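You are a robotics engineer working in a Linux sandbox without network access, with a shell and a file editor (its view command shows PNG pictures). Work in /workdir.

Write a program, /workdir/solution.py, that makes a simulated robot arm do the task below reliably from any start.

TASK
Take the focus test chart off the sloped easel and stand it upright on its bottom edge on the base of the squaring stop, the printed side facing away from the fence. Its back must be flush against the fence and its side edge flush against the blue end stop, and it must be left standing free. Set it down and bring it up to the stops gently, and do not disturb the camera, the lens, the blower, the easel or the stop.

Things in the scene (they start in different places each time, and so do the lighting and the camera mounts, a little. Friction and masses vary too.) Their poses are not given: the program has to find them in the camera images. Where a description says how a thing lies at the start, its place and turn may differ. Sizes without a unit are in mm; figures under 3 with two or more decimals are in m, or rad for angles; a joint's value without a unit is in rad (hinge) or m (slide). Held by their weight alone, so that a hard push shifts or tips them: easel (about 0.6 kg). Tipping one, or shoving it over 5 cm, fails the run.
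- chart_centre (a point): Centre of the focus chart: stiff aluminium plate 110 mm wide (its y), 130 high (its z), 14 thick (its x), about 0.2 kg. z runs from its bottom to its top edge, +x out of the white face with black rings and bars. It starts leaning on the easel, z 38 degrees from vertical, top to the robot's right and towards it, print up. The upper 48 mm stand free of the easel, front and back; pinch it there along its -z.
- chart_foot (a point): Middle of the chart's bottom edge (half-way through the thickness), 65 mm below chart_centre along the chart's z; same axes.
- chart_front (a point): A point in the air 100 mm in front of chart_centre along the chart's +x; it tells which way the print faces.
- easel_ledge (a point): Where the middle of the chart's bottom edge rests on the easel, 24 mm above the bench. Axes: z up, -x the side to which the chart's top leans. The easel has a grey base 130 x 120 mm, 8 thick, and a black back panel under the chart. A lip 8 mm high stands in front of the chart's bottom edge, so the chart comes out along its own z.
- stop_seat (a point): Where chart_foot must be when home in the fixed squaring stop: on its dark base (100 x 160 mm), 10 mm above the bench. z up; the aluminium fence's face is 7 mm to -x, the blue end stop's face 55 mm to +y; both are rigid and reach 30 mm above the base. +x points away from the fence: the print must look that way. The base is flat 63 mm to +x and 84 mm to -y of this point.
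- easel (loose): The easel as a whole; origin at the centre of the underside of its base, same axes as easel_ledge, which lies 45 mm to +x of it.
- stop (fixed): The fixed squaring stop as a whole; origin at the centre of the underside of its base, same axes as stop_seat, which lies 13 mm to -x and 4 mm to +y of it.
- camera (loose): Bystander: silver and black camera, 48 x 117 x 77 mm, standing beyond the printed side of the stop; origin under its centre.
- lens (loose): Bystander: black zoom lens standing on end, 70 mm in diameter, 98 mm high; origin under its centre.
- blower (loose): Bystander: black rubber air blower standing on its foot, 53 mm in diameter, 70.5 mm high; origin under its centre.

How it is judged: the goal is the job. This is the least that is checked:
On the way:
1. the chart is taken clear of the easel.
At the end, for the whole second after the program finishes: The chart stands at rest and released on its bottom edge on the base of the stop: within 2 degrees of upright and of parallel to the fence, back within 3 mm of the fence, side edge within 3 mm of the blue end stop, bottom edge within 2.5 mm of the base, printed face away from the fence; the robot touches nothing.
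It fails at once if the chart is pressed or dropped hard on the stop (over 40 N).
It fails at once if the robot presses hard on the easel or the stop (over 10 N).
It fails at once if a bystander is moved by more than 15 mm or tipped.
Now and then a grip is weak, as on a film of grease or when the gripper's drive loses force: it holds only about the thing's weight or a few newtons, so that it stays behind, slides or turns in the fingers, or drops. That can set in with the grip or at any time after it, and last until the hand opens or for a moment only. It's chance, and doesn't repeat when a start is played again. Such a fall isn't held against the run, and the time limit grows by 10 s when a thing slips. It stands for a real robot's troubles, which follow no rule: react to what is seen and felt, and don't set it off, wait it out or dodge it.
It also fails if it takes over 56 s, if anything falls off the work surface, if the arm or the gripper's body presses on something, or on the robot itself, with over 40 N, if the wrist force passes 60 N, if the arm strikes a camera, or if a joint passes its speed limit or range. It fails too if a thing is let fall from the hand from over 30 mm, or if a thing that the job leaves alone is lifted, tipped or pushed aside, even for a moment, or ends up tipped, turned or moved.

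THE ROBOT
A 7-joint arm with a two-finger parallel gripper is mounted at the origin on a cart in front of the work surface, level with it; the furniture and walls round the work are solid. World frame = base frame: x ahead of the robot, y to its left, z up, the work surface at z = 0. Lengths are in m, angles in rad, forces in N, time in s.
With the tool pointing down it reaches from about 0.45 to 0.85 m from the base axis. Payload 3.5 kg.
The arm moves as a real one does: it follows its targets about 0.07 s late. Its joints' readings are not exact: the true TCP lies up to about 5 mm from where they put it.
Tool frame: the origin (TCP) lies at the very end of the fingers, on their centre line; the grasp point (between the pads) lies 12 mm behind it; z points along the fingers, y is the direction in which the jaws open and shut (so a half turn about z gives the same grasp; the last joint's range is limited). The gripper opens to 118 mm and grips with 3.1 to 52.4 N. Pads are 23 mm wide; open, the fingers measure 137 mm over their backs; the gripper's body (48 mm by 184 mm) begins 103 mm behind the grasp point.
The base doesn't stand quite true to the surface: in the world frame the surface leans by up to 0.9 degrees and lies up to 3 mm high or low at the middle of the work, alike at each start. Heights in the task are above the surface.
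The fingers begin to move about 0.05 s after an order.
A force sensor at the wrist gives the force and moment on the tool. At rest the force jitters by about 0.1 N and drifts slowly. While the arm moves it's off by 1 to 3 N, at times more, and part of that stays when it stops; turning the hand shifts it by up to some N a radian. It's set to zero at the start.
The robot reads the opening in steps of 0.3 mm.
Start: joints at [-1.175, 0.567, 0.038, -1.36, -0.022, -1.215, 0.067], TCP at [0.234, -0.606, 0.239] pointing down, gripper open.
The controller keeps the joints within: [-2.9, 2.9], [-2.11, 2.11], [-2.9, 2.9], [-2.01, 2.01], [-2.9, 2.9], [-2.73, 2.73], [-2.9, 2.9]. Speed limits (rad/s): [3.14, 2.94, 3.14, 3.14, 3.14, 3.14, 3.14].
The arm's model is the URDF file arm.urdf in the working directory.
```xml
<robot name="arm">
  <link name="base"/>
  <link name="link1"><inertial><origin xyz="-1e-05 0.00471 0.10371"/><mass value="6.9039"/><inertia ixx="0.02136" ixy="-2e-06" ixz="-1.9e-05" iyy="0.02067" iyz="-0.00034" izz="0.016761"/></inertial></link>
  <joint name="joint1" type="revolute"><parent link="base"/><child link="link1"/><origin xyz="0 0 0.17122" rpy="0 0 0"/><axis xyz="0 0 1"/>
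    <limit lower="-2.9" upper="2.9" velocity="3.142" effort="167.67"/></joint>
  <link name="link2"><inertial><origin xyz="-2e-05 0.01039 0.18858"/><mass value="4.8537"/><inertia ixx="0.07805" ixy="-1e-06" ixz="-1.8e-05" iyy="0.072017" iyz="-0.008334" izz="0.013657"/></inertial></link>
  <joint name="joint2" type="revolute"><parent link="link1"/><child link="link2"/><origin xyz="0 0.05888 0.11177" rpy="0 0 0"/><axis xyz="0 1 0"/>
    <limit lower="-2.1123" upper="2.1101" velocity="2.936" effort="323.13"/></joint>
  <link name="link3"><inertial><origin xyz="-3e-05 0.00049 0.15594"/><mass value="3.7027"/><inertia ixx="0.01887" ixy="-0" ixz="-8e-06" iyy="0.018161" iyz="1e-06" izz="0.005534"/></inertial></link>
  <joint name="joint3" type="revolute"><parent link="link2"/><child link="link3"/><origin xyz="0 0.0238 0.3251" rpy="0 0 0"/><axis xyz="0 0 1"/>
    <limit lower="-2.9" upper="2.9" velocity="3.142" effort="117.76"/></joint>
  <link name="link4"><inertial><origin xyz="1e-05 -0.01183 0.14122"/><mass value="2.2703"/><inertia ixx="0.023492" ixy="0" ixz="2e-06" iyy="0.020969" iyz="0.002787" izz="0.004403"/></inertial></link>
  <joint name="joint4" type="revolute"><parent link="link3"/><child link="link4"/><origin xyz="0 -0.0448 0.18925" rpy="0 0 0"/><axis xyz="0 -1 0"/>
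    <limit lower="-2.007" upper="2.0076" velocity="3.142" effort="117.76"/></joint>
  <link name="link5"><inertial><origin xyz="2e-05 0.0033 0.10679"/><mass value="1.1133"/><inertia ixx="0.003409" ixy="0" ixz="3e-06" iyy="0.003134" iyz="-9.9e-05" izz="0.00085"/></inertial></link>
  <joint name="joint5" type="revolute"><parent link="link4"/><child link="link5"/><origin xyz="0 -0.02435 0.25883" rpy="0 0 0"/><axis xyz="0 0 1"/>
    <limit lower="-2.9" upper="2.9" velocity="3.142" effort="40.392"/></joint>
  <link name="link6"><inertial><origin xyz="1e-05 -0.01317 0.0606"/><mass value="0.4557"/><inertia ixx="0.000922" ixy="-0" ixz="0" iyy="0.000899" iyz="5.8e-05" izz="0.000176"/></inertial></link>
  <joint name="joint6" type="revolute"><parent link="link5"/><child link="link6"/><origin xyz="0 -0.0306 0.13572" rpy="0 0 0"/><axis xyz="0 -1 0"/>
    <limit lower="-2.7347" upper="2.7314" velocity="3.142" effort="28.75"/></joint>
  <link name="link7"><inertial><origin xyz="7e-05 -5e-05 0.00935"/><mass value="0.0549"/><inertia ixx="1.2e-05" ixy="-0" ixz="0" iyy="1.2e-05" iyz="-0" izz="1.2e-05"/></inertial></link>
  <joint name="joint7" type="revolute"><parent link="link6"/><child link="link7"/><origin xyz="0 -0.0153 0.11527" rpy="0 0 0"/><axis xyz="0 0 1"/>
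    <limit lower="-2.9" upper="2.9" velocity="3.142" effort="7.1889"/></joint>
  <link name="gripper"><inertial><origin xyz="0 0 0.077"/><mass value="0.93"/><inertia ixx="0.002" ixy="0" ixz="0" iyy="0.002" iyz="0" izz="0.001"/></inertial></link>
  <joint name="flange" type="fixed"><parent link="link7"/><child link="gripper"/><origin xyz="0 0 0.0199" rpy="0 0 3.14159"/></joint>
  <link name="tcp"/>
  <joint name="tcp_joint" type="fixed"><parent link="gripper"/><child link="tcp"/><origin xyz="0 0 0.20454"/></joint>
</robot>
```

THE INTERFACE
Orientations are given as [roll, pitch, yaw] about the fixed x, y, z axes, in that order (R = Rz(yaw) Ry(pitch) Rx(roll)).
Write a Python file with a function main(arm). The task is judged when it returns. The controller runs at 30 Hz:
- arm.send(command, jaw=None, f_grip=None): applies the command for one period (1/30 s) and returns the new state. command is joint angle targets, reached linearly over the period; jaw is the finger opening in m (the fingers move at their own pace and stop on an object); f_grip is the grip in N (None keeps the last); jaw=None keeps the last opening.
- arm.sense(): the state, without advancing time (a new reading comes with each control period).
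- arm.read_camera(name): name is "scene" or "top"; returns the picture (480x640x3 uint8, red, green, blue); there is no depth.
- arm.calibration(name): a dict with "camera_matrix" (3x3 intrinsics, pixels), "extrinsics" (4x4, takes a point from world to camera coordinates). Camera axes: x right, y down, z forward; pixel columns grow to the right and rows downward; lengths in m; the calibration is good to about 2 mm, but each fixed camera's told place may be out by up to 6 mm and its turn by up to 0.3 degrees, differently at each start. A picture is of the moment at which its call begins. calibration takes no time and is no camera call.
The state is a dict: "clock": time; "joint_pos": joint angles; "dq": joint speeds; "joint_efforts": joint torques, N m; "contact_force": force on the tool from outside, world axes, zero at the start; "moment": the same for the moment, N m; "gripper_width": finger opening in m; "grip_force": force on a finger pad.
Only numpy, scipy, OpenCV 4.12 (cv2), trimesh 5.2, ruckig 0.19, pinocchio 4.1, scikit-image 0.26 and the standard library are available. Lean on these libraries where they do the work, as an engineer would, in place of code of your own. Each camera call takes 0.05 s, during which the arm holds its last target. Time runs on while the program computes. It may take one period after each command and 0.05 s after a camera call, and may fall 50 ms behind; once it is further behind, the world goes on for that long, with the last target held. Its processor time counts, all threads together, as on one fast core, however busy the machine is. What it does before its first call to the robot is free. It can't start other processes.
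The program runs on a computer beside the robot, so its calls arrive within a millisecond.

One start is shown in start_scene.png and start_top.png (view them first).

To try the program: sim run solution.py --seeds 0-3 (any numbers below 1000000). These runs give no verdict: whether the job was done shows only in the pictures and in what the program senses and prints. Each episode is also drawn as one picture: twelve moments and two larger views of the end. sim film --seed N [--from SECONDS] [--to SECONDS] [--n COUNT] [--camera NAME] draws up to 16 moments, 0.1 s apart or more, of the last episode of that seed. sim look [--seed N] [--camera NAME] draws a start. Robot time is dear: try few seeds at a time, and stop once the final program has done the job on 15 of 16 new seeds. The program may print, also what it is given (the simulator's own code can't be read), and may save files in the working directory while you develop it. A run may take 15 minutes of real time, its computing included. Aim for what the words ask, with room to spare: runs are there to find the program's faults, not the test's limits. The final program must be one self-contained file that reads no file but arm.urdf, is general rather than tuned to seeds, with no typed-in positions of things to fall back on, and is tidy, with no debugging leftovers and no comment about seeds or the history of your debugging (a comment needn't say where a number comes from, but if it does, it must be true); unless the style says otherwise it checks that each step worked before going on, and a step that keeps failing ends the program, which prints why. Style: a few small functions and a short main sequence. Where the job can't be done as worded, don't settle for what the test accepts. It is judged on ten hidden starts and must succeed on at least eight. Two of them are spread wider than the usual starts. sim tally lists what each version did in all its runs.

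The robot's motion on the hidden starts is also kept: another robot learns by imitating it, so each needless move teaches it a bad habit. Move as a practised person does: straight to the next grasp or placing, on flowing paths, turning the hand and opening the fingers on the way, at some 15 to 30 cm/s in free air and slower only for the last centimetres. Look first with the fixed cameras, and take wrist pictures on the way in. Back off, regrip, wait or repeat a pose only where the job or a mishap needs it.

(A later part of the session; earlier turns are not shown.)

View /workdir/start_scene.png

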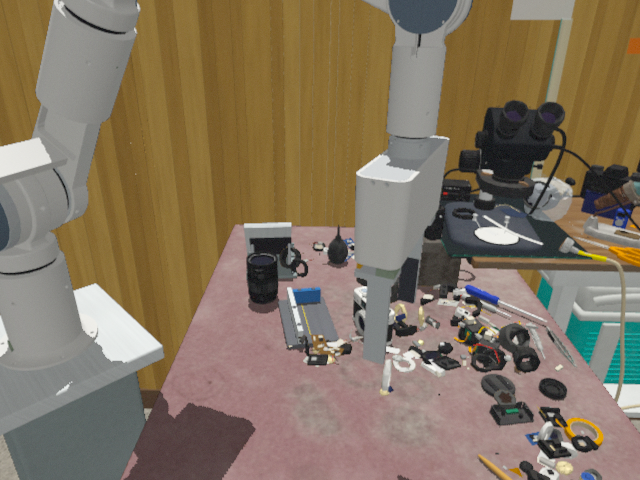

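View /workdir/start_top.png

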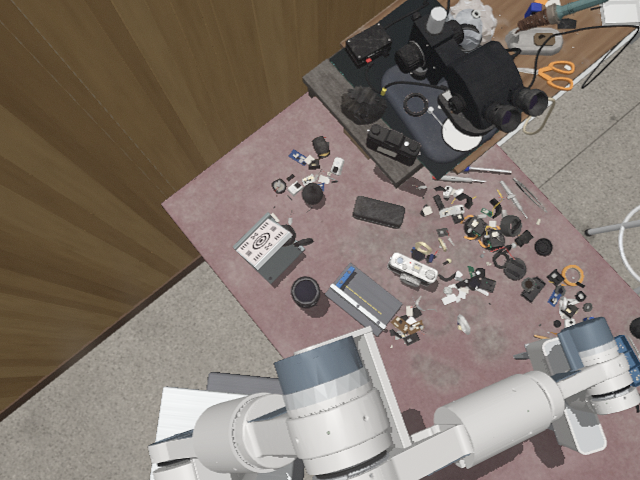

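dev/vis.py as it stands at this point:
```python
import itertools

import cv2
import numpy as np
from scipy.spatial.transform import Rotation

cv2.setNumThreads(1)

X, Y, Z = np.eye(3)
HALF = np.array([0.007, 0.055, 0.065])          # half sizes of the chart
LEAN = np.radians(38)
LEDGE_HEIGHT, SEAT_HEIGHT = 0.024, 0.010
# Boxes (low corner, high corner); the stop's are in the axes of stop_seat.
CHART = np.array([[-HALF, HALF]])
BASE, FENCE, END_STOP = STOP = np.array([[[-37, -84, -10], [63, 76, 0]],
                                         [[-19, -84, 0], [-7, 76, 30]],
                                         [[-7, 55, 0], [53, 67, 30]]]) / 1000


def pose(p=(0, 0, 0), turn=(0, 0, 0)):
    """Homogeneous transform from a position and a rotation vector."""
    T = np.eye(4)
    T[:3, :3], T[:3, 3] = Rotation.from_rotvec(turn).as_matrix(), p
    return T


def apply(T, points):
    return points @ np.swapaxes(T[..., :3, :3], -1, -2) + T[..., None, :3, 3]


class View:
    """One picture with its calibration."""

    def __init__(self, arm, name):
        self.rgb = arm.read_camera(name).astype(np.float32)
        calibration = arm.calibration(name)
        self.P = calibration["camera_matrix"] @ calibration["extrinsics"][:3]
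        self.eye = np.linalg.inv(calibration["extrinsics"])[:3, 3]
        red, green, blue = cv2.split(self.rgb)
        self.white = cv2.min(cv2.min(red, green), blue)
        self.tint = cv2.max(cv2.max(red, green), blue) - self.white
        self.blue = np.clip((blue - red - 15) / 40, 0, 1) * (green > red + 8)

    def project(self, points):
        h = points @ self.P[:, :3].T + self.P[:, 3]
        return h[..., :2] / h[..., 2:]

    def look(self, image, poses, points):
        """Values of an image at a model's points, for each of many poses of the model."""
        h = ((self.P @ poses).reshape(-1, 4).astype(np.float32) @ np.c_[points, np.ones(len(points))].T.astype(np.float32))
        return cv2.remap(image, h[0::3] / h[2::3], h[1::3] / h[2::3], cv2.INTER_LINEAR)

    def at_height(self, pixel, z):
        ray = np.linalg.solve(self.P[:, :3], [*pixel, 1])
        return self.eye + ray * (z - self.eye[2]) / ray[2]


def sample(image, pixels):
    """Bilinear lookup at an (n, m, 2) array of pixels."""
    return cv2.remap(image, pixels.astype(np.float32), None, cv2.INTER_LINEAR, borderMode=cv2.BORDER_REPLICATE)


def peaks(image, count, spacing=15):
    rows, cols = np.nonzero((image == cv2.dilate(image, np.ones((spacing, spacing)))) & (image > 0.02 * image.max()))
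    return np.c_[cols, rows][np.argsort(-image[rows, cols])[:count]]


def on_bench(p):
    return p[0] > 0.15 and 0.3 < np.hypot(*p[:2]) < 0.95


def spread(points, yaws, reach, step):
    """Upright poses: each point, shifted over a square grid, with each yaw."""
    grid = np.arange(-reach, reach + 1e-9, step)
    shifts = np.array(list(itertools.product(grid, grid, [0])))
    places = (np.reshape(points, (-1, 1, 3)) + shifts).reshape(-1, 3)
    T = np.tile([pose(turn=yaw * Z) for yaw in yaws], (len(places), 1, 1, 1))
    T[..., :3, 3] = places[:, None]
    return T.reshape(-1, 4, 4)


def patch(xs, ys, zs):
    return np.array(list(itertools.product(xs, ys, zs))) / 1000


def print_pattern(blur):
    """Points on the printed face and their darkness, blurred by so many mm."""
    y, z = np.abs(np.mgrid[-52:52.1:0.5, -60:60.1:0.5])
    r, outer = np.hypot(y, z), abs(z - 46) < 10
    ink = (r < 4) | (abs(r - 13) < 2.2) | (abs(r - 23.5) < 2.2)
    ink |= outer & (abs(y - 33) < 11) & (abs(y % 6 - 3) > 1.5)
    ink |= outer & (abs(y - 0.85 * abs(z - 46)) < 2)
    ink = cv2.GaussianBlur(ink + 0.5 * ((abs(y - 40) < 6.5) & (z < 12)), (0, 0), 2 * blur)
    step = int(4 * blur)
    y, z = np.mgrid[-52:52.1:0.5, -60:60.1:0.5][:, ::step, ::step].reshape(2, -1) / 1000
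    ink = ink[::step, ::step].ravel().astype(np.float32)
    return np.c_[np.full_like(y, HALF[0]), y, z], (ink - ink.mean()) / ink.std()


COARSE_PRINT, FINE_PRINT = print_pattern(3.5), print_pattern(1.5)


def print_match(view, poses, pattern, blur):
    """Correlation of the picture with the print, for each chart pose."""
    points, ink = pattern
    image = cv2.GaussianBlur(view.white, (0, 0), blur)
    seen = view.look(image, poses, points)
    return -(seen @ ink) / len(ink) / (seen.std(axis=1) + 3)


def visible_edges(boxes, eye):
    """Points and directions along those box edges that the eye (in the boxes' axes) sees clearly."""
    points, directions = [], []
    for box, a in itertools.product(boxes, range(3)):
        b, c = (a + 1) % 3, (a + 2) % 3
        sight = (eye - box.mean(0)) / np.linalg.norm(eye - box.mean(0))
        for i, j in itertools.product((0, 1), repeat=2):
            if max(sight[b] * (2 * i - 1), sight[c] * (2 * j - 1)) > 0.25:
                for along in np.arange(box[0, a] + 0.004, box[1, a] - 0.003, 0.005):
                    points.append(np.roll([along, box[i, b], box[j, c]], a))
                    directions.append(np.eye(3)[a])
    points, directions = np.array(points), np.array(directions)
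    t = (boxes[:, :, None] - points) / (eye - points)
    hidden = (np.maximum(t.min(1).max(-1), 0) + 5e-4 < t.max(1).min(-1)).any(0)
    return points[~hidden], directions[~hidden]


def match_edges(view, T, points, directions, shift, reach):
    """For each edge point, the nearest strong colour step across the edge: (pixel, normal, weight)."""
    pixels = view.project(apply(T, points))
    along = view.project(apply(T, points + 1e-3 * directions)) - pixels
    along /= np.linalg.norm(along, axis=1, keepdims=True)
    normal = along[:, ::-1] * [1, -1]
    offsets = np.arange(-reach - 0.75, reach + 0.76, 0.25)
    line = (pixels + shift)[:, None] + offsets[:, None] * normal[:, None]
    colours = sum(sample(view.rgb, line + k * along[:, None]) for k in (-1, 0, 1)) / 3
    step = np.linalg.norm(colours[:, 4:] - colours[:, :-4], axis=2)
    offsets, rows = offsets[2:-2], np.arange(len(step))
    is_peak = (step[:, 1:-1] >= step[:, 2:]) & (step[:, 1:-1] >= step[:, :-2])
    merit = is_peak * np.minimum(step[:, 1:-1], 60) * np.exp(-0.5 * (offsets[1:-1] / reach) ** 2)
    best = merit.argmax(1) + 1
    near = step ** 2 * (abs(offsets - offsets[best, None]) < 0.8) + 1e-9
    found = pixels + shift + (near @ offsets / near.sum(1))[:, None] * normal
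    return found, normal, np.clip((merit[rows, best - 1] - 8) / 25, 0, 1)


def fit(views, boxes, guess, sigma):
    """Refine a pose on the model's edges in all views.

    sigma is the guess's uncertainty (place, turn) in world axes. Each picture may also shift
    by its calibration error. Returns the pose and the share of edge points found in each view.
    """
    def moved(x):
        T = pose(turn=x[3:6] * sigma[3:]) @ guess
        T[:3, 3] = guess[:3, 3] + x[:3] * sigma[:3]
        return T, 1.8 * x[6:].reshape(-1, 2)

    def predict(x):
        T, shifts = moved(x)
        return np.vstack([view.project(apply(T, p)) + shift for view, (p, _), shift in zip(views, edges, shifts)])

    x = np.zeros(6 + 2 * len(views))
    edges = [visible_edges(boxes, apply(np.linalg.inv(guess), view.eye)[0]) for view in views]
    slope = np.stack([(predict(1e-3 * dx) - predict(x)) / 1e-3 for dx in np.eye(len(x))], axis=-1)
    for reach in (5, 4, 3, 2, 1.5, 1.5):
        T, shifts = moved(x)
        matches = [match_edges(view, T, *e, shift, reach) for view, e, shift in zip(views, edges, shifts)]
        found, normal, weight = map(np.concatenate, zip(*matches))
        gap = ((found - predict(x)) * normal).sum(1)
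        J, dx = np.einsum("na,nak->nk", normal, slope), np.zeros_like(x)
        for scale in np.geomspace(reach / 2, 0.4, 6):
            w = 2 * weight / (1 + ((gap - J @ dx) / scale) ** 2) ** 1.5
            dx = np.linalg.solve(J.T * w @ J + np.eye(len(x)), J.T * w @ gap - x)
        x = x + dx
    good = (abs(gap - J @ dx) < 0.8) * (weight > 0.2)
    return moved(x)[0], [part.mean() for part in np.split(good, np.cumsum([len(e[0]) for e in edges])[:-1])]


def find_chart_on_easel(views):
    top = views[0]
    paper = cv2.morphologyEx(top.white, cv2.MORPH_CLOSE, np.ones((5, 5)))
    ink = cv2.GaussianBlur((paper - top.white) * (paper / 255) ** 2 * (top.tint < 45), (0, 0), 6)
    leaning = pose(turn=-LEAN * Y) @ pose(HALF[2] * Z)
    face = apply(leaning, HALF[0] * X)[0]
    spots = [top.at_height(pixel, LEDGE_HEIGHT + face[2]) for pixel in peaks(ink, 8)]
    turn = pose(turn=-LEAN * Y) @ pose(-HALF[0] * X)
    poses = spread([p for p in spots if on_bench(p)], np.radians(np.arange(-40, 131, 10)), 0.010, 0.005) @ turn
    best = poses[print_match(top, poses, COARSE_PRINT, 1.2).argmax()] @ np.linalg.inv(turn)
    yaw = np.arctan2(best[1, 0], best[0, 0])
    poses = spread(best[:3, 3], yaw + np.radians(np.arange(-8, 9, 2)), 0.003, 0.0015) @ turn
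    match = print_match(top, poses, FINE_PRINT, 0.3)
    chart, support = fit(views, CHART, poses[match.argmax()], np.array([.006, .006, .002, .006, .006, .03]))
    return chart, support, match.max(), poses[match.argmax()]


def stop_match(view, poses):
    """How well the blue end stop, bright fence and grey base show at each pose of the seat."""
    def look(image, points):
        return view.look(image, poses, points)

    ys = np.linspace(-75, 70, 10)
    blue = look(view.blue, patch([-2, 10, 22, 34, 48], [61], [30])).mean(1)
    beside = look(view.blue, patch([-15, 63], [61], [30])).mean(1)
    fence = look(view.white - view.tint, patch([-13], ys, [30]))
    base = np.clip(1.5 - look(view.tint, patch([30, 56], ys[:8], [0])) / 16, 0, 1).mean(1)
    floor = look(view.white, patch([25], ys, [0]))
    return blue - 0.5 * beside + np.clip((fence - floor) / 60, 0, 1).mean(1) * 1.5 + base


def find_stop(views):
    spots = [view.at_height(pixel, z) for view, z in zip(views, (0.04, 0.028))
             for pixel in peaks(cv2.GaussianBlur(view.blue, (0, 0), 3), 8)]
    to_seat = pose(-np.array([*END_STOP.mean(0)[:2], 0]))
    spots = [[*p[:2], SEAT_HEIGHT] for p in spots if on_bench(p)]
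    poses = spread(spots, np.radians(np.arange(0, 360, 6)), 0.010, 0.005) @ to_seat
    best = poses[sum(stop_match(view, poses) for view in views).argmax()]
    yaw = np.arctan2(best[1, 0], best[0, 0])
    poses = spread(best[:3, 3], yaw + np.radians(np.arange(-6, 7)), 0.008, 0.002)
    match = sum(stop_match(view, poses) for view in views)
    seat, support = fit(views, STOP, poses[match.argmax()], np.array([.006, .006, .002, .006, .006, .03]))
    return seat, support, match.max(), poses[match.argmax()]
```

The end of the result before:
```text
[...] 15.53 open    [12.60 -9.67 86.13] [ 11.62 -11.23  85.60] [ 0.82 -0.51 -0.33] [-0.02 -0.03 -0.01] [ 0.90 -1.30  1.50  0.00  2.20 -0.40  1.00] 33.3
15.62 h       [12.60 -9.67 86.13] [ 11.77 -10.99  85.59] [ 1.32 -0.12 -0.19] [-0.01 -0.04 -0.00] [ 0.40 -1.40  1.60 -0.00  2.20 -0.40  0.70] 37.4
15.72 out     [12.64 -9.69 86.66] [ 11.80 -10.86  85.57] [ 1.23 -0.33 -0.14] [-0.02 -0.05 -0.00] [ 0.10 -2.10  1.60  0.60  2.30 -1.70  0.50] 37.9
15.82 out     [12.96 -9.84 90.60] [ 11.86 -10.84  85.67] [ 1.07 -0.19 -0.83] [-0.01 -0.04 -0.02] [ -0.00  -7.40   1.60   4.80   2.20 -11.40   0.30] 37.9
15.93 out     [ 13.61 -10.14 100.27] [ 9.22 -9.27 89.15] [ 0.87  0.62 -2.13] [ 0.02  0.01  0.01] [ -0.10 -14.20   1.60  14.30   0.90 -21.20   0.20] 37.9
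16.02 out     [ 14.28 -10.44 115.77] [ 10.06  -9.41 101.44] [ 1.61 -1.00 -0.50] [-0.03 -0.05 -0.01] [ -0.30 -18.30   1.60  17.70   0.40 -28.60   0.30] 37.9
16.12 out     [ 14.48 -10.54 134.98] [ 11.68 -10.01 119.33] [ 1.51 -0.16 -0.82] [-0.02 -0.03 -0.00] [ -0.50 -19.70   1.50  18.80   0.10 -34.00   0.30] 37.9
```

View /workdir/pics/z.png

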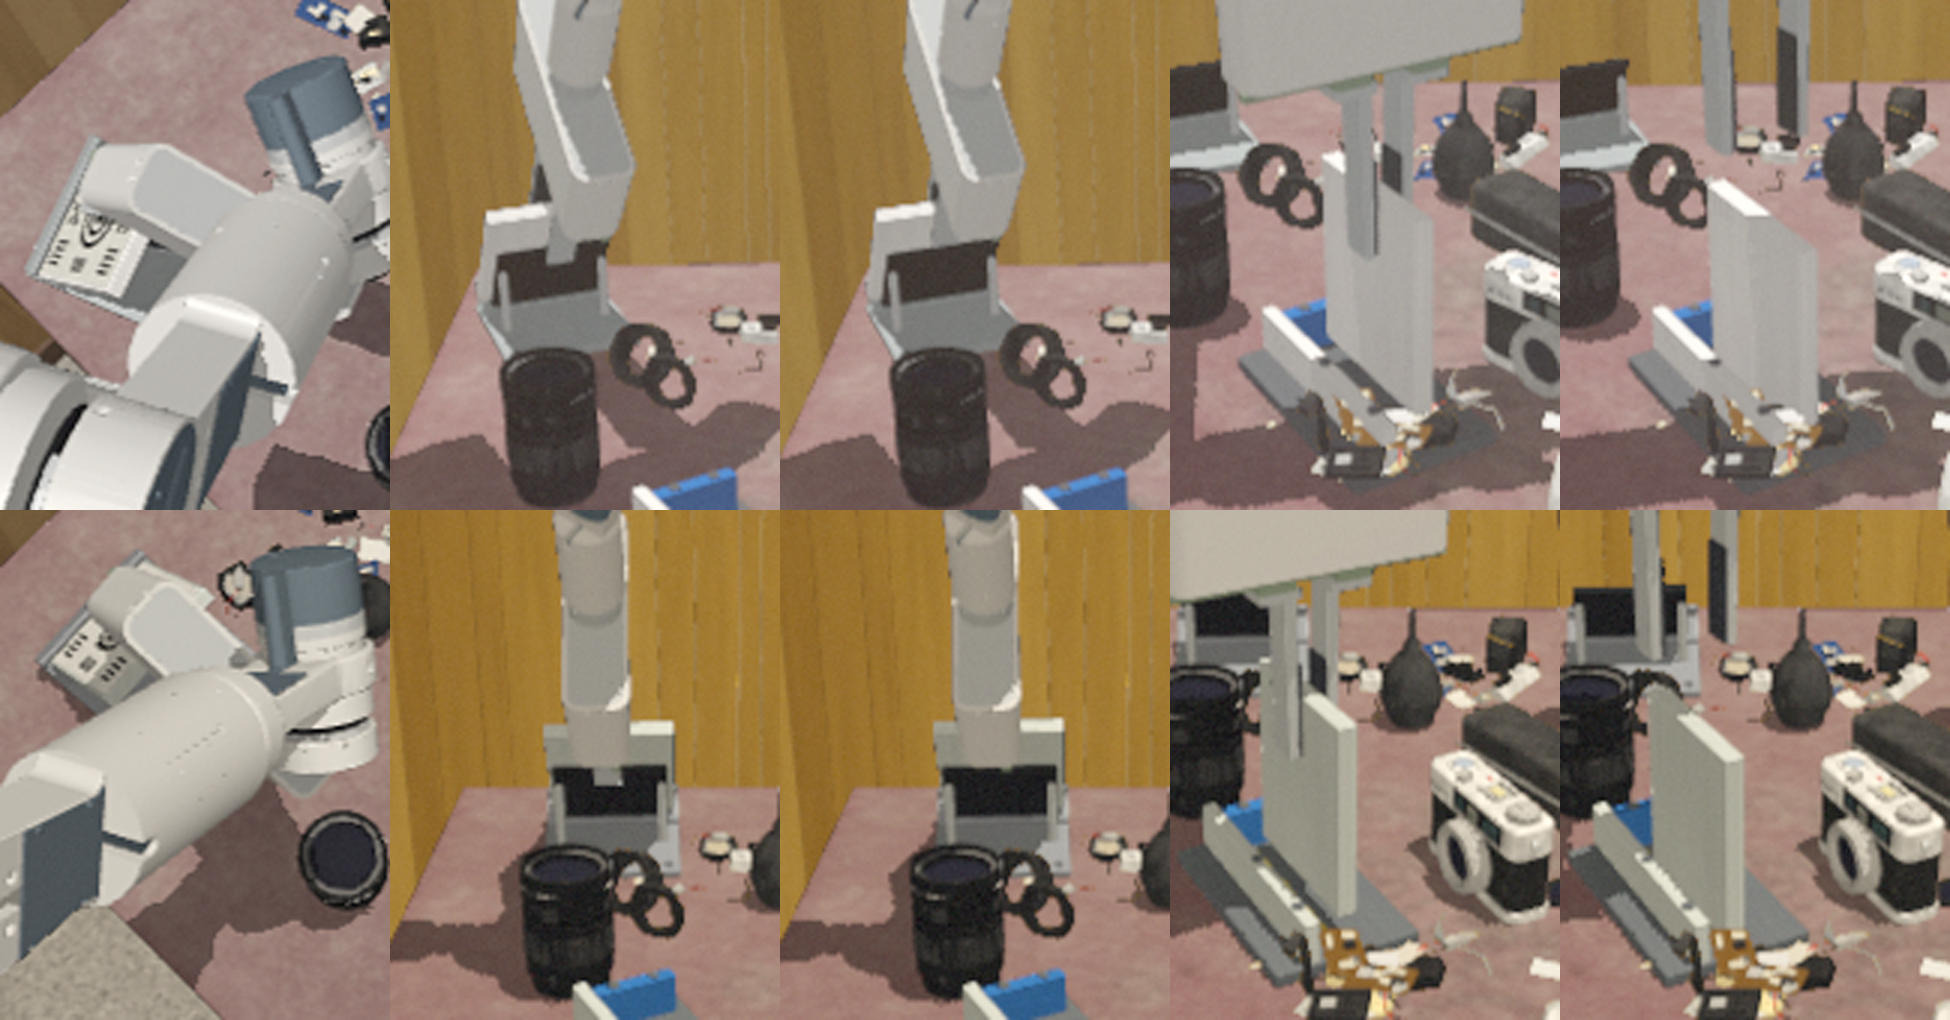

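```bash
cd /workdir; cat > solution.py <<'E'
"""Take the focus chart off its easel and stand it in the corner of the squaring stop."""
import itertools

import cv2
import numpy as np
import pinocchio as pin
from scipy.interpolate import BSpline
from scipy.ndimage import gaussian_filter1d
from scipy.spatial.transform import Rotation

cv2.setNumThreads(1)

DT = 1 / 30
X, Y, Z = np.eye(3)
MODEL = pin.buildModelFromUrdf("arm.urdf")
DATA, TCP = MODEL.createData(), MODEL.getFrameId("tcp")
JOINT_RANGE = np.array([2.9, 2.11, 2.9, 2.01, 2.9, 2.73, 2.9])
SENSOR_TO_TCP = 0.205

HALF = np.array([0.007, 0.055, 0.065])  # half sizes of the chart
LEAN = np.radians(38)
LEDGE_HEIGHT, SEAT_HEIGHT = 0.024, 0.010
# Shapes are lists of boxes (low corner, high corner); the stop's are in the axes of stop_seat.
CHART = np.array([[-HALF, HALF]])
BASE, FENCE, END_STOP = STOP = np.array([[[-37, -84, -10], [63, 76, 0]],
                                         [[-19, -84, 0], [-7, 76, 30]],
                                         [[-7, 55, 0], [53, 67, 30]]]) / 1000

GRIP_FORCE = 30
PINCH_OPENING = 0.044
PINCH_DEPTH = 0.023   # of the grasp point below the chart's top edge
CARRY_HEIGHT = 0.205  # of the chart's centre, so that its foot passes over the lens


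class Failure(Exception):
    """The job cannot go on."""


class Mishap(Exception):
    """A step did not work; it is worth looking again and retrying."""


# ---------------------------------------------------------------- geometry

def pose(p=(0, 0, 0), turn=(0, 0, 0)):
    """Homogeneous transform from a position and a rotation vector."""
    T = np.eye(4)
    T[:3, :3], T[:3, 3] = cv2.Rodrigues(np.array(turn, float))[0], p
    return T


def apply(T, points):
    return points @ T[:3, :3].T + T[:3, 3]


def turn_between(A, B):
    return Rotation.from_matrix(B[:3, :3] @ A[:3, :3].T).as_rotvec()


def blend(A, B, share, place):
    """The pose at a given place, turned part of the way from A to B."""
    T = pose(turn=share * turn_between(A, B)) @ A
    T[:3, 3] = place
    return T


def grid(xs, ys, zs):
    """All combinations of coordinates given in mm, as points in m."""
    return np.array(list(itertools.product(xs, ys, zs))) / 1000


def spread(places, turns):
    """Poses for all combinations of places and rotation vectors."""
    T = np.tile([pose(turn=turn) for turn in turns], (len(places), 1, 1, 1))
    T[..., :3, 3] = np.array(places)[:, None]
    return T.reshape(-1, 4, 4)


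def about(axis, degrees):
    return np.outer(np.radians(degrees), axis)


def around(spots, reach, step):
    """Points on a level square grid (mm) round each spot."""
    steps = np.arange(-reach, reach + step / 2, step)
    return (np.reshape(spots, (-1, 1, 3)) + grid(steps, steps, [0])).reshape(-1, 3)


# ------------------------------------------------------------------ vision

class View:
    """One picture with its calibration, which may be corrected by a shift in pixels."""

    def __init__(self, arm, name, shift=(0, 0)):
        self.rgb = arm.read_camera(name).astype(np.float32)
        calibration = arm.calibration(name)
        self.P = calibration["camera_matrix"] @ calibration["extrinsics"][:3]
        self.P[:2] += np.outer(shift, self.P[2])
        self.eye = np.linalg.inv(calibration["extrinsics"])[:3, 3]
        red, green, blue = cv2.split(self.rgb)
        self.white = cv2.min(cv2.min(red, green), blue)
        self.tint = cv2.max(cv2.max(red, green), blue) - self.white
        self.blue = np.clip((blue - red - 15) / 40, 0, 1) * (green > red + 8)

    def project(self, points):
        h = points @ self.P[:, :3].T + self.P[:, 3]
        return h[:, :2] / h[:, 2:]

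    def pixels(self, poses, points):
        """Columns and rows of a model's points, for each of many poses of the model."""
        h = np.float32(self.P @ poses).reshape(-1, 4) @ np.float32(np.c_[points, np.ones(len(points))]).T
        return h[0::3] / h[2::3], h[1::3] / h[2::3]

    def look(self, image, poses, points):
        return cv2.remap(image, *self.pixels(poses, points), cv2.INTER_LINEAR)

    def spots(self, image, count, z):
        """The strongest peaks of an image, as points at height z within the arm's work area."""
        rows, cols = np.nonzero((image == cv2.dilate(image, np.ones((15, 15)))) & (image > 0.02 * image.max()))
        order = np.argsort(-image[rows, cols])
        rays = np.linalg.solve(self.P[:, :3], [cols[order], rows[order], np.ones(len(order))]).T
        points = self.eye + rays * (z - self.eye[2]) / rays[:, 2:]
        return points[(points[:, 0] > 0.15) & (abs(np.hypot(*points.T[:2]) - 0.6) < 0.3)][:count]


def print_pattern(blur):
    """Points on the printed face and their normalised darkness, blurred by so many mm."""
    ys, zs = np.arange(-52, 52.1, 0.5), np.arange(-60, 60.1, 0.5)
    y, z = np.abs(np.meshgrid(ys, zs, indexing="ij"))
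    r, outer_rows = np.hypot(y, z), abs(z - 46) < 10
    rings = (r < 4) | (abs(r - 13) < 2.2) | (abs(r - 23.5) < 2.2)
    bars = outer_rows & (abs(y - 33) < 11) & (abs(y % 6 - 3) > 1.5)
    crosses = outer_rows & (abs(y - 0.85 * abs(z - 46)) < 2)
    fine_bars = (abs(y - 40) < 6.5) & (z < 12)
    step = int(4 * blur)
    ink = cv2.GaussianBlur((rings | bars | crosses) + 0.5 * fine_bars, (0, 0), 2 * blur)[::step, ::step].ravel()
    return grid([1000 * HALF[0]], ys[::step], zs[::step]), np.float32((ink - ink.mean()) / ink.std())


COARSE_PRINT, FINE_PRINT = print_pattern(3.5), print_pattern(1.5)


def print_match(view, poses, pattern, blur):
    """Correlation of the picture with the print, for each pose of the chart."""
    points, ink = pattern
    seen = view.look(cv2.GaussianBlur(view.white, (0, 0), blur), poses, points)
    return -(seen @ ink) / len(ink) / (seen.std(axis=1) + 3)


def stop_match(view, poses):
    """How well the blue end stop, bright fence and grey base show, for each pose of the seat."""
    ys = np.linspace(-75, 70, 10)
    blue = view.look(view.blue, poses, grid([-2, 10, 22, 34, 48], [61], [30])).mean(1)
    beside = view.look(view.blue, poses, grid([-15, 63], [61], [30])).mean(1)
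    fence = view.look(view.white - view.tint, poses, grid([-13], ys, [30]))
    floor = view.look(view.white, poses, grid([25], ys, [0]))
    grey = np.clip(1.5 - view.look(view.tint, poses, grid([30, 56], ys[:8], [0])) / 16, 0, 1).mean(1)
    return blue - 0.5 * beside + 1.5 * np.clip((fence - floor) / 60, 0, 1).mean(1) + grey


def visible_edges(view, boxes, T):
    """Points on the box edges that the camera sees clearly, with the edges' normals in the picture."""
    eye, points, directions = apply(np.linalg.inv(T), view.eye), [], []
    for box, a in itertools.product(boxes, range(3)):
        b, c = (a + 1) % 3, (a + 2) % 3
        sight = (eye - box.mean(0)) / np.linalg.norm(eye - box.mean(0))
        for i, j in itertools.product((0, 1), repeat=2):
            if max(sight[b] * (2 * i - 1), sight[c] * (2 * j - 1)) > 0.2:
                along = np.arange(box[0, a] + 0.004, box[1, a] - 0.003, 0.005)
                points.append(np.roll([[s, box[i, b], box[j, c]] for s in along], a, axis=1))
                directions += [np.eye(3)[a]] * len(along)
    points = np.vstack(points)
    t = (boxes[:, :, None] - points) / (eye - points)
    seen = ~(np.maximum(t.min(1).max(-1), 0) + 5e-4 < t.max(1).min(-1)).any(0)
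    along = view.project(apply(T, points + 1e-3 * np.array(directions))) - view.project(apply(T, points))
    normals = along[:, ::-1] * [1, -1] / np.linalg.norm(along, axis=1, keepdims=True)
    return points[seen], normals[seen]


def edge_match(view, poses):
    """Share of the chart's edges lying on colour steps, for each of many similarly turned poses."""
    points, normals = visible_edges(view, CHART, poses[len(poses) // 2])
    (cols, rows), (nx, ny) = view.pixels(poses, points), np.float32(normals.T)
    sides = [cv2.remap(view.rgb, cols + k * nx, rows + k * ny, cv2.INTER_LINEAR) for k in (-1, 1)]
    return np.minimum(cv2.transform(cv2.absdiff(*sides), np.ones((1, 3))) / 80, 1).mean(1)


def nearest_steps(view, pixels, normals, reach):
    """Distance along each normal to a strong colour step close by, and a weight for it."""
    offsets = np.arange(-reach - 0.75, reach + 0.76, 0.25)
    line, along = pixels[:, None] + offsets[:, None] * normals[:, None], normals[:, None, ::-1] * [1, -1]
    colours = sum(cv2.remap(view.rgb, np.float32(line + k * along), None, cv2.INTER_LINEAR) for k in (-1, 0, 1)) / 3
    step, offsets = np.linalg.norm(colours[:, 4:] - colours[:, :-4], axis=2), offsets[2:-2]
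    is_peak = (step[:, 1:-1] >= step[:, 2:]) & (step[:, 1:-1] >= step[:, :-2])
    merit = is_peak * np.minimum(step[:, 1:-1], 60) * np.exp(-0.5 * (offsets[1:-1] / reach) ** 2)
    near = step ** 2 * (abs(offsets - offsets[merit.argmax(1) + 1, None]) < 0.8) + 1e-9
    return near @ offsets / near.sum(1), np.clip((merit.max(1) - 8) / 25, 0, 1)


def fit(views, boxes, guess, place_mm, turn_deg, slack, reach=5):
    """Refine a pose on the model's edges in all views by reweighted Gauss-Newton steps.

    place_mm and turn_deg give the guess's uncertainty in its own axes; each picture may also shift
    by about `slack` pixels. Returns the pose, the shifts and the share of edge points that agree.
    """
    def moved(x):
        return guess @ pose(x[:3] * place_mm / 1000, np.radians(x[3:6] * turn_deg)), slack * x[6:].reshape(-1, 2)

    def predict(x):
        T, shifts = moved(x)
        return [view.project(apply(T, p)) + shift for view, p, shift in zip(views, points, shifts)]

    points, normals = zip(*(visible_edges(view, boxes, guess) for view in views))
    x = np.zeros(6 + 2 * len(views))
    J = np.transpose([((np.vstack(predict(1e-3 * dx)) - np.vstack(predict(x))) * np.vstack(normals)).sum(1) / 1e-3
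                      for dx in np.eye(len(x))])
    for window in np.geomspace(reach, 1.5, reach + 1):
        gap, weight = np.hstack([nearest_steps(*args, window) for args in zip(views, predict(x), normals)])
        dx = np.zeros_like(x)
        for scale in np.geomspace(window / 2, 0.4, 6):
            w = 2 * weight / (1 + ((gap - J @ dx) / scale) ** 2) ** 1.5
            dx = np.linalg.solve(J.T * w @ J + np.eye(len(x)), J.T * w @ gap - x)
        x = x + dx
    return *moved(x), np.mean((abs(gap - J @ dx) < 0.8) * (weight > 0.2))


def find_stop(views):
    """Pose of stop_seat, and for each camera the shift that puts the stop where it is seen."""
    blue = np.vstack([view.spots(cv2.GaussianBlur(view.blue, (0, 0), 3), 6, z) for view, z in zip(views, (0.04, 0.028))])
    if not len(blue):
        raise Failure("the blue end stop is not in view")
    blue[:, 2] = SEAT_HEIGHT
    poses = spread(around(blue, 10, 5), about(Z, range(0, 360, 6))) @ pose(-END_STOP.mean(0) * [1, 1, 0])
    best = poses[sum(stop_match(view, poses) for view in views).argmax()]
    poses = best @ spread(around([0, 0, 0], 8, 2), about(Z, range(-6, 7)))
    best = poses[sum(stop_match(view, poses) for view in views).argmax()]
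    seat, shifts, support = fit(views, STOP, best, [6, 6, 2], [0.35, 0.35, 2], slack=1.8)
    if support < 0.45:
        raise Failure("the stop was not recognised")
    return seat, shifts


def find_chart_on_easel(views):
    """Pose of chart_centre, leaning with its top to the robot's side of the bench; None if not so."""
    top = views[0]
    paper = cv2.morphologyEx(top.white, cv2.MORPH_CLOSE, np.ones((5, 5)))
    ink = cv2.GaussianBlur((paper - top.white) * (paper / 255) ** 2 * (top.tint < 45), (0, 0), 6)
    leaning = pose(turn=-LEAN * Y) @ pose(-HALF[0] * X)
    spots = top.spots(ink, 6, LEDGE_HEIGHT + HALF[2] * np.cos(LEAN) + HALF[0] * np.sin(LEAN))
    poses = spread(around(spots, 10, 5), about(Z, range(-40, 131, 10)))
    best = poses[print_match(top, poses @ leaning, COARSE_PRINT, 1.2).argmax()]
    poses = best @ spread(around([0, 0, 0], 3, 1.5), about(Z, range(-8, 9, 2))) @ leaning
    match = print_match(top, poses, FINE_PRINT, 0.3)
    if match.max() < 0.5:
        return None
    level = pose(turn=LEAN * Y)
    chart, _, support = fit(views, CHART, poses[match.argmax()], [4, 6, 4], [1, 0.4, 1.2], slack=1.8)
    return chart if support > 0.45 else None


def track_chart(view, expected, offsets, turns, place_mm, turn_deg):
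    """The chart's pose near an expected one, from a single corrected view; None if it isn't there."""
    poses = expected @ spread(offsets, turns)
    best = poses[edge_match(view, poses).argmax()]
    chart, _, support = fit([view], CHART, best, place_mm, turn_deg, slack=0.2, reach=2)
    print("track", support)
    return chart if support > 0.45 else None


# ------------------------------------------------------------------ motion

def fk(q):
    pin.framesForwardKinematics(MODEL, DATA, q)
    return DATA.oMf[TCP].homogeneous


def ik(T, q, margin=0.003):
    """Joints for a hand pose, near q and with q's elbow swivel (joint 3); None if out of reach."""
    q, free = q.copy(), [0, 1, 3, 4, 5, 6]
    for _ in range(30):
        error = pin.log6(np.linalg.inv(fk(q)) @ T).vector
        if np.abs(error).max() < 1e-6:
            return q if np.all(np.abs(q) < JOINT_RANGE - margin) else None
        J = pin.computeFrameJacobian(MODEL, DATA, q, TCP)[:, free]
        dq = np.linalg.solve(J.T @ J + 1e-5 * np.eye(6), J.T @ error)
        q[free] += dq * min(1, 0.4 / np.abs(dq).max())
    return None


def ik_chain(poses, q, margin=0.003):
    keys = []
    for T in poses:
        q = ik(T, q, margin)
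        if q is None:
            return None
        keys.append(q)
    return keys


def timed_path(keys, speed, slow_start=0.0, slow_end=0.0):
    """Joint targets, one a period, along a B-spline that has the joint keys as its control points."""
    accel, slow, turn_radius = 0.7, 0.06, 0.22
    degree = min(3, len(keys) - 1)
    knots = np.r_[np.zeros(degree), np.linspace(0, 1, len(keys) - degree + 1), np.ones(degree)]
    spline, u = BSpline(knots, np.array(keys), degree), np.linspace(0, 1, 120)
    steps = np.diff([fk(q)[:3, 3] for q in spline(u)], axis=0)
    ds = np.maximum(np.linalg.norm(steps, axis=1), turn_radius * np.abs(np.diff(spline(u), axis=0)).max(1)) + 1e-9
    s = np.r_[0, np.cumsum(ds)]
    middle = s[:-1] + ds / 2
    curvature = np.linalg.norm(np.gradient(steps / ds[:, None], middle, axis=0), axis=1) + 1e-6
    cap = np.minimum(speed ** 2, 1.5 * accel / curvature)
    cap[(middle < slow_start) | (middle > s[-1] - slow_end)] = slow ** 2
    v = np.sqrt((np.r_[0, cap, 0] + 2 * accel * abs(middle[:, None] - np.r_[0, middle, s[-1]])).min(1))
    t = np.r_[0, np.cumsum(ds / v)]
    along = gaussian_filter1d(np.interp(np.arange(-DT, t[-1] + 2 * DT, DT), t, s), 1.2, mode="nearest")
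    along[-1] = s[-1]
    return spline(np.interp(along, s, u))


class Robot:
    """The arm with its last target, and a watch on the grip while something is held."""

    def __init__(self, arm):
        self.arm, self.state = arm, arm.sense()
        self.q = self.state["joint_pos"]
        self.held_width = None

    def hand(self):
        return fk(self.state["joint_pos"])

    def step(self, q=None, **grip):
        self.q = self.q if q is None else q
        self.state = self.arm.send(self.q, **grip)
        if self.held_width and self.state["gripper_width"] < self.held_width - 0.004:
            raise Mishap("the chart slipped out of the fingers")

    def reach(self, T, **grip):
        q = ik(T, self.q)
        if q is None:
            raise Mishap("the hand came to the end of its reach")
        self.step(q, **grip)

    def follow(self, keys, speed=0.28, slow_start=0.0, slow_end=0.0, **grip):
        """Move through joint keys; an unexpected hard contact stops the move."""
        self.tare(0)
        for q in timed_path([self.q, *keys], speed, slow_start, slow_end):
            self.step(q, **grip)
            if np.linalg.norm(self.force()) > 9:
                self.relax()
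                raise Mishap("something was in the way")

    def move(self, poses, **options):
        keys = ik_chain(poses, self.q)
        if keys is None:
            raise Mishap("the hand came to the end of its reach")
        self.follow(keys, **options)

    def relax(self):
        """Stop pushing: aim for where the joints are."""
        self.step(self.state["joint_pos"])

    def tare(self, periods=3):
        states = []
        for _ in range(periods):
            self.step()
            states.append(self.state)
        states = states[-2:] or [self.state]
        self.zero = {key: np.mean([s[key] for s in states], axis=0) for key in ("contact_force", "moment")}

    def force(self):
        return self.state["contact_force"] - self.zero["contact_force"]

    def push(self, point, direction):
        """Force along a direction, taken to act at a point; from the moment, which is the quieter signal."""
        lever = np.cross(point - apply(self.hand(), -SENSOR_TO_TCP * Z), direction)
        return (self.state["moment"] - self.zero["moment"]) @ lever / (lever @ lever)


# --------------------------------------------------------------------- job

def pinch(slant, flip):
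    """Hand pose in the chart's axes: on the top edge, slanted within the chart's plane."""
    return (pose((HALF[2] - PINCH_DEPTH) * Z, slant * X) @ pose(turn=np.pi * X)
            @ pose(0.012 * Z, flip * np.pi / 2 * Z))


def carry_path(chart, goal):
    """Chart poses: out along its own z, over the bystanders, and down to the goal."""
    out = chart[:3, 2]
    rise = np.r_[(chart[:3, 3] + 0.055 * out)[:2], CARRY_HEIGHT]
    above = np.r_[goal[:2, 3], CARRY_HEIGHT + 0.015]
    return [pose(0.015 * out) @ chart, pose(0.04 * out + 0.02 * Z) @ chart, blend(chart, goal, 0.15, rise),
            blend(chart, goal, 0.55, (rise + above) / 2 + 0.01 * Z), blend(chart, goal, 0.95, above),
            pose(0.03 * Z) @ goal, goal]


def plan_transfer(q, chart, seat):
    """The straightest pinch, and least elbow swivel, with which the whole job is in reach."""
    home = seat @ pose(HALF[2] * Z)
    over = home @ pose([0.018, -0.018, 0.042])
    options = [(0, 0), (-0.4, 0)] + [(-0.8, slant) for slant in np.radians(range(0, 61, 5))]
    for (swivel, slant), flip in itertools.product(options, (1,)):
        grip = pinch(slant, flip)
        approach = [chart @ grip @ pose(-back * Z) for back in (0.13, 0.065, 0.035, 0)]
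        rest = [T @ grip for T in (*carry_path(chart, over), home @ pose([-0.006, 0.006, -0.008]))]
        facing = np.array([np.arctan2(chart[1, 3], chart[0, 3]) - swivel - 0.4, 0.6, swivel, -1.8, 0.6, -0.9, -0.3])
        keys = ik_chain(approach + rest, facing, margin=0.04)
        if keys:
            print("plan", swivel, np.degrees(slant))
            return grip, keys[:len(approach)], keys[len(approach):-1]
    raise Failure("no grasp is within the arm's reach")


def close_on(robot, width):
    """Shut the fingers; once one touches, move the hand so that this finger stays where it is."""
    robot.tare(2)
    start, side, touched = fk(robot.q), 0, 0
    for jaw in np.arange(robot.state["gripper_width"], width - 0.002, -0.001):
        push = robot.push(start[:3, 3], start[:3, 1])
        if not side and abs(push) > 0.45:
            side, touched = np.sign(push), robot.state["gripper_width"]
        travel = np.clip(touched - jaw, 0, max(touched - width, 0)) / 2
        robot.reach(start @ pose(side * travel * Y), jaw=max(jaw, 0), f_grip=6)
    for _ in range(4):
        robot.step(jaw=0, f_grip=GRIP_FORCE)
    print("close", side * travel, robot.push(start[:3, 3], start[:3, 1]), robot.state["gripper_width"], robot.state["grip_force"])
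    if abs(robot.state["gripper_width"] - width) > 0.002 or robot.state["grip_force"] < GRIP_FORCE / 2:
        raise Mishap("the fingers did not get a firm hold")
    robot.held_width = width
    return pose(side * travel * start[:3, 1])


def check_hold(robot, grip, shift):
    """The hand's pose in the chart's axes, as the scene camera sees it."""
    view = View(robot.arm, "scene", shift)
    expected = robot.hand() @ np.linalg.inv(grip)
    chart = track_chart(view, expected, grid([-6, -3, 0, 3, 6], [0], range(-30, 10, 3)), about(X, range(-12, 13, 3)),
                        [4, 3, 6], [2, 0.2, 0.3])
    if chart is None:
        raise Mishap("the chart does not hang in the fingers as it should")
    D = np.linalg.inv(expected) @ chart
    print("hold", D[:3, 3] * 1000, np.degrees(turn_between(np.eye(4), D)))
    turn = turn_between(np.eye(4), D)[0]
    return np.linalg.inv(pose(D[:3, 3], turn * X * (abs(turn) > np.radians(1.5)))) @ grip


def feel_home(robot, seat, grip):
    """Bring the hanging chart to the fence and end stop, then down them until it stands."""
    robot.tare()
    start, offset, inward = fk(robot.q), np.zeros(3), np.array([-seat[:3, 0], seat[:3, 1], -seat[:3, 2]])
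    wanted, cornered = np.array([1.8, 2.6]), 0
    while True:
        corner = apply(robot.hand() @ np.linalg.inv(grip), -0.05 * Z)
        pressed = np.array([-robot.push(corner, d) for d in inward[:2]]) / wanted
        if cornered < 3:
            cornered = cornered + 1 if pressed.min() > 0.7 else 0
        if robot.force()[2] > 5:
            break
        offset += DT * np.r_[0.011 * np.clip(1 - pressed, -1, 1), 0.006 * (cornered >= 3)]
        if offset.max() > 0.028:
            raise Mishap("the chart did not meet the stop where it should")
        robot.reach(pose(offset @ inward) @ start)
    robot.relax()
    print("home", offset * 1000, pressed, cornered, (np.linalg.inv(seat) @ robot.hand() @ np.linalg.inv(grip))[:3, 3] * 1000)
    if cornered < 3:
        raise Mishap("the chart touched down before it reached the corner")


def let_go(robot):
    robot.held_width = None
    width = robot.state["gripper_width"]
    for extra in (0.001, 0.003, 0.006, 0.010, 0.015, 0.020):
        robot.step(jaw=min(width + extra, 0.118))
    robot.move([fk(robot.q) @ pose(-back * Z) for back in (0.04, 0.08)], speed=0.2, jaw=min(width + 0.03, 0.118))


def check_home(robot, seat, shift):
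    home = seat @ pose(HALF[2] * Z)
    chart = track_chart(View(robot.arm, "scene", shift), home, grid(range(-2, 21, 2), range(-24, 5, 2), [0]),
                        about(Z, [-4, 0, 4]), [4, 4, 0.1], [0.1, 0.1, 2])
    if chart is None:
        raise Mishap("the chart is not standing on the stop")
    D = np.linalg.inv(home) @ chart
    print("final", D[:3, 3] * 1000, np.degrees(turn_between(np.eye(4), D)))


def main(arm):
    views = [View(arm, name) for name in ("top", "scene")]
    robot = Robot(arm)
    seat, shifts = find_stop(views)
    chart = find_chart_on_easel(views)
    try:
        grip, approach, carry = plan_transfer(robot.q, chart, seat)
        robot.follow(approach, speed=0.3, slow_end=0.015, jaw=PINCH_OPENING)
        nudge = close_on(robot, 2 * HALF[0])
        carry[:2] = [ik(nudge @ fk(q), q) for q in carry[:2]]
        robot.follow(carry, slow_start=0.01)
        grip = check_hold(robot, grip, shifts[1])
        robot.move([seat @ pose([0.008, -0.011, HALF[2] + 0.009]) @ grip], speed=0.08)
        feel_home(robot, seat, grip)
        let_go(robot)
        check_home(robot, seat, shifts[1])
    except Mishap as e:
        print("MISHAP", e, robot.state["clock"])
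        robot.held_width = None
        for _ in range(20): robot.step()
        View(arm, "scene"), View(arm, "top")
E
cat > dev/wrap.py <<'E'

import pickle as _p, sys as _s
_main=main
class _A:
    def __init__(s,a): s.a=a;s.log=[];s.pics=[]
    def send(s,q,**k):
        st=s.a.send(q,**k);f=_s._getframe(1)
        while f.f_code.co_name in('step','reach','move','follow','relax'):f=f.f_back
        s.log.append((st,q,f.f_code.co_name));return st
    def sense(s):return s.a.sense()
    def calibration(s,n):return s.a.calibration(n)
    def read_camera(s,n):
        im=s.a.read_camera(n);s.pics.append((n,im,s.a.sense()));return im
def main(arm):
    np.set_printoptions(precision=2,suppress=True)
    a=_A(arm);seats=[]
    global find_stop
    fs=find_stop
    def find_stop(v):
        r=fs(v);seats.append(r);return r
    try:_main(a)
    finally:
        cal={n:arm.calibration(n) for n in('top','scene')};name=int(abs(cal['top']['extrinsics'][0,3])*1e6)%10000
        _p.dump(dict(log=[dict(st,cmd=q,tag=t,tcp=fk(st['joint_pos'])) for st,q,t in a.log],pics=a.pics,cal=cal,seat=seats[0][0],shifts=seats[0][1]),open(f'/workdir/data/r{name}.pk','wb'));print('log',name)
E
cat solution.py dev/wrap.py > dev/run.py; sim run dev/run.py --seeds 0-3
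```

```text
seed 0: ran (7.5 s, 0.13 s of it while the program computed)
  peaks (forces smoothed over 0.04 s; joint_speed as a share of its limit): {'wrist_N': 5.48, 'joint_speed': 0.36}
  printed:
    plan 0 0.0
    close 0.002216 -2.080296768303319 0.013824 29.99263197183609
    MISHAP something was in the way 5.4333
    log 8118
seed 1: ran (7.05 s, 0.15 s of it while the program computed)
  peaks (forces smoothed over 0.04 s; joint_speed as a share of its limit): {'wrist_N': 7.95, 'joint_speed': 0.22}
  printed:
    plan -0.4 0.0
    close 0.0017039999999999998 -2.706478873040282 0.013824 29.946742951869965
    MISHAP something was in the way 4.9333
    log 7986
seed 2: ran (6.56 s, 0.23 s of it while the program computed)
  peaks (forces smoothed over 0.04 s; joint_speed as a share of its limit): {'wrist_N': 9.44, 'joint_speed': 0.31}
  printed:
    plan -0.8 29.999999999999996
    close 0.003239999999999999 -3.4592201537985683 0.013824 29.974075946956873
    MISHAP something was in the way 4.4417
    log 8833
seed 3: ran (6.8 s, 0.17 s of it while the program computed)
  peaks (forces smoothed over 0.04 s; joint_speed as a share of its limit): {'wrist_N': 28.57, 'joint_speed': 0.24}
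  printed:
    plan -0.8 10.0
    close -0.0027279999999999987 -19.77613717372351 0.013824 30.170662544296647
    MISHAP something was in the way 4.7333
    log 5802
seed 0 drawn, picture: /workdir/pics/film_19_0.png
seed 1 drawn, picture: /workdir/pics/film_19_1.png
seed 2 drawn, picture: /workdir/pics/film_19_2.png
seed 3 drawn, picture: /workdir/pics/film_19_3.png
4 run
```

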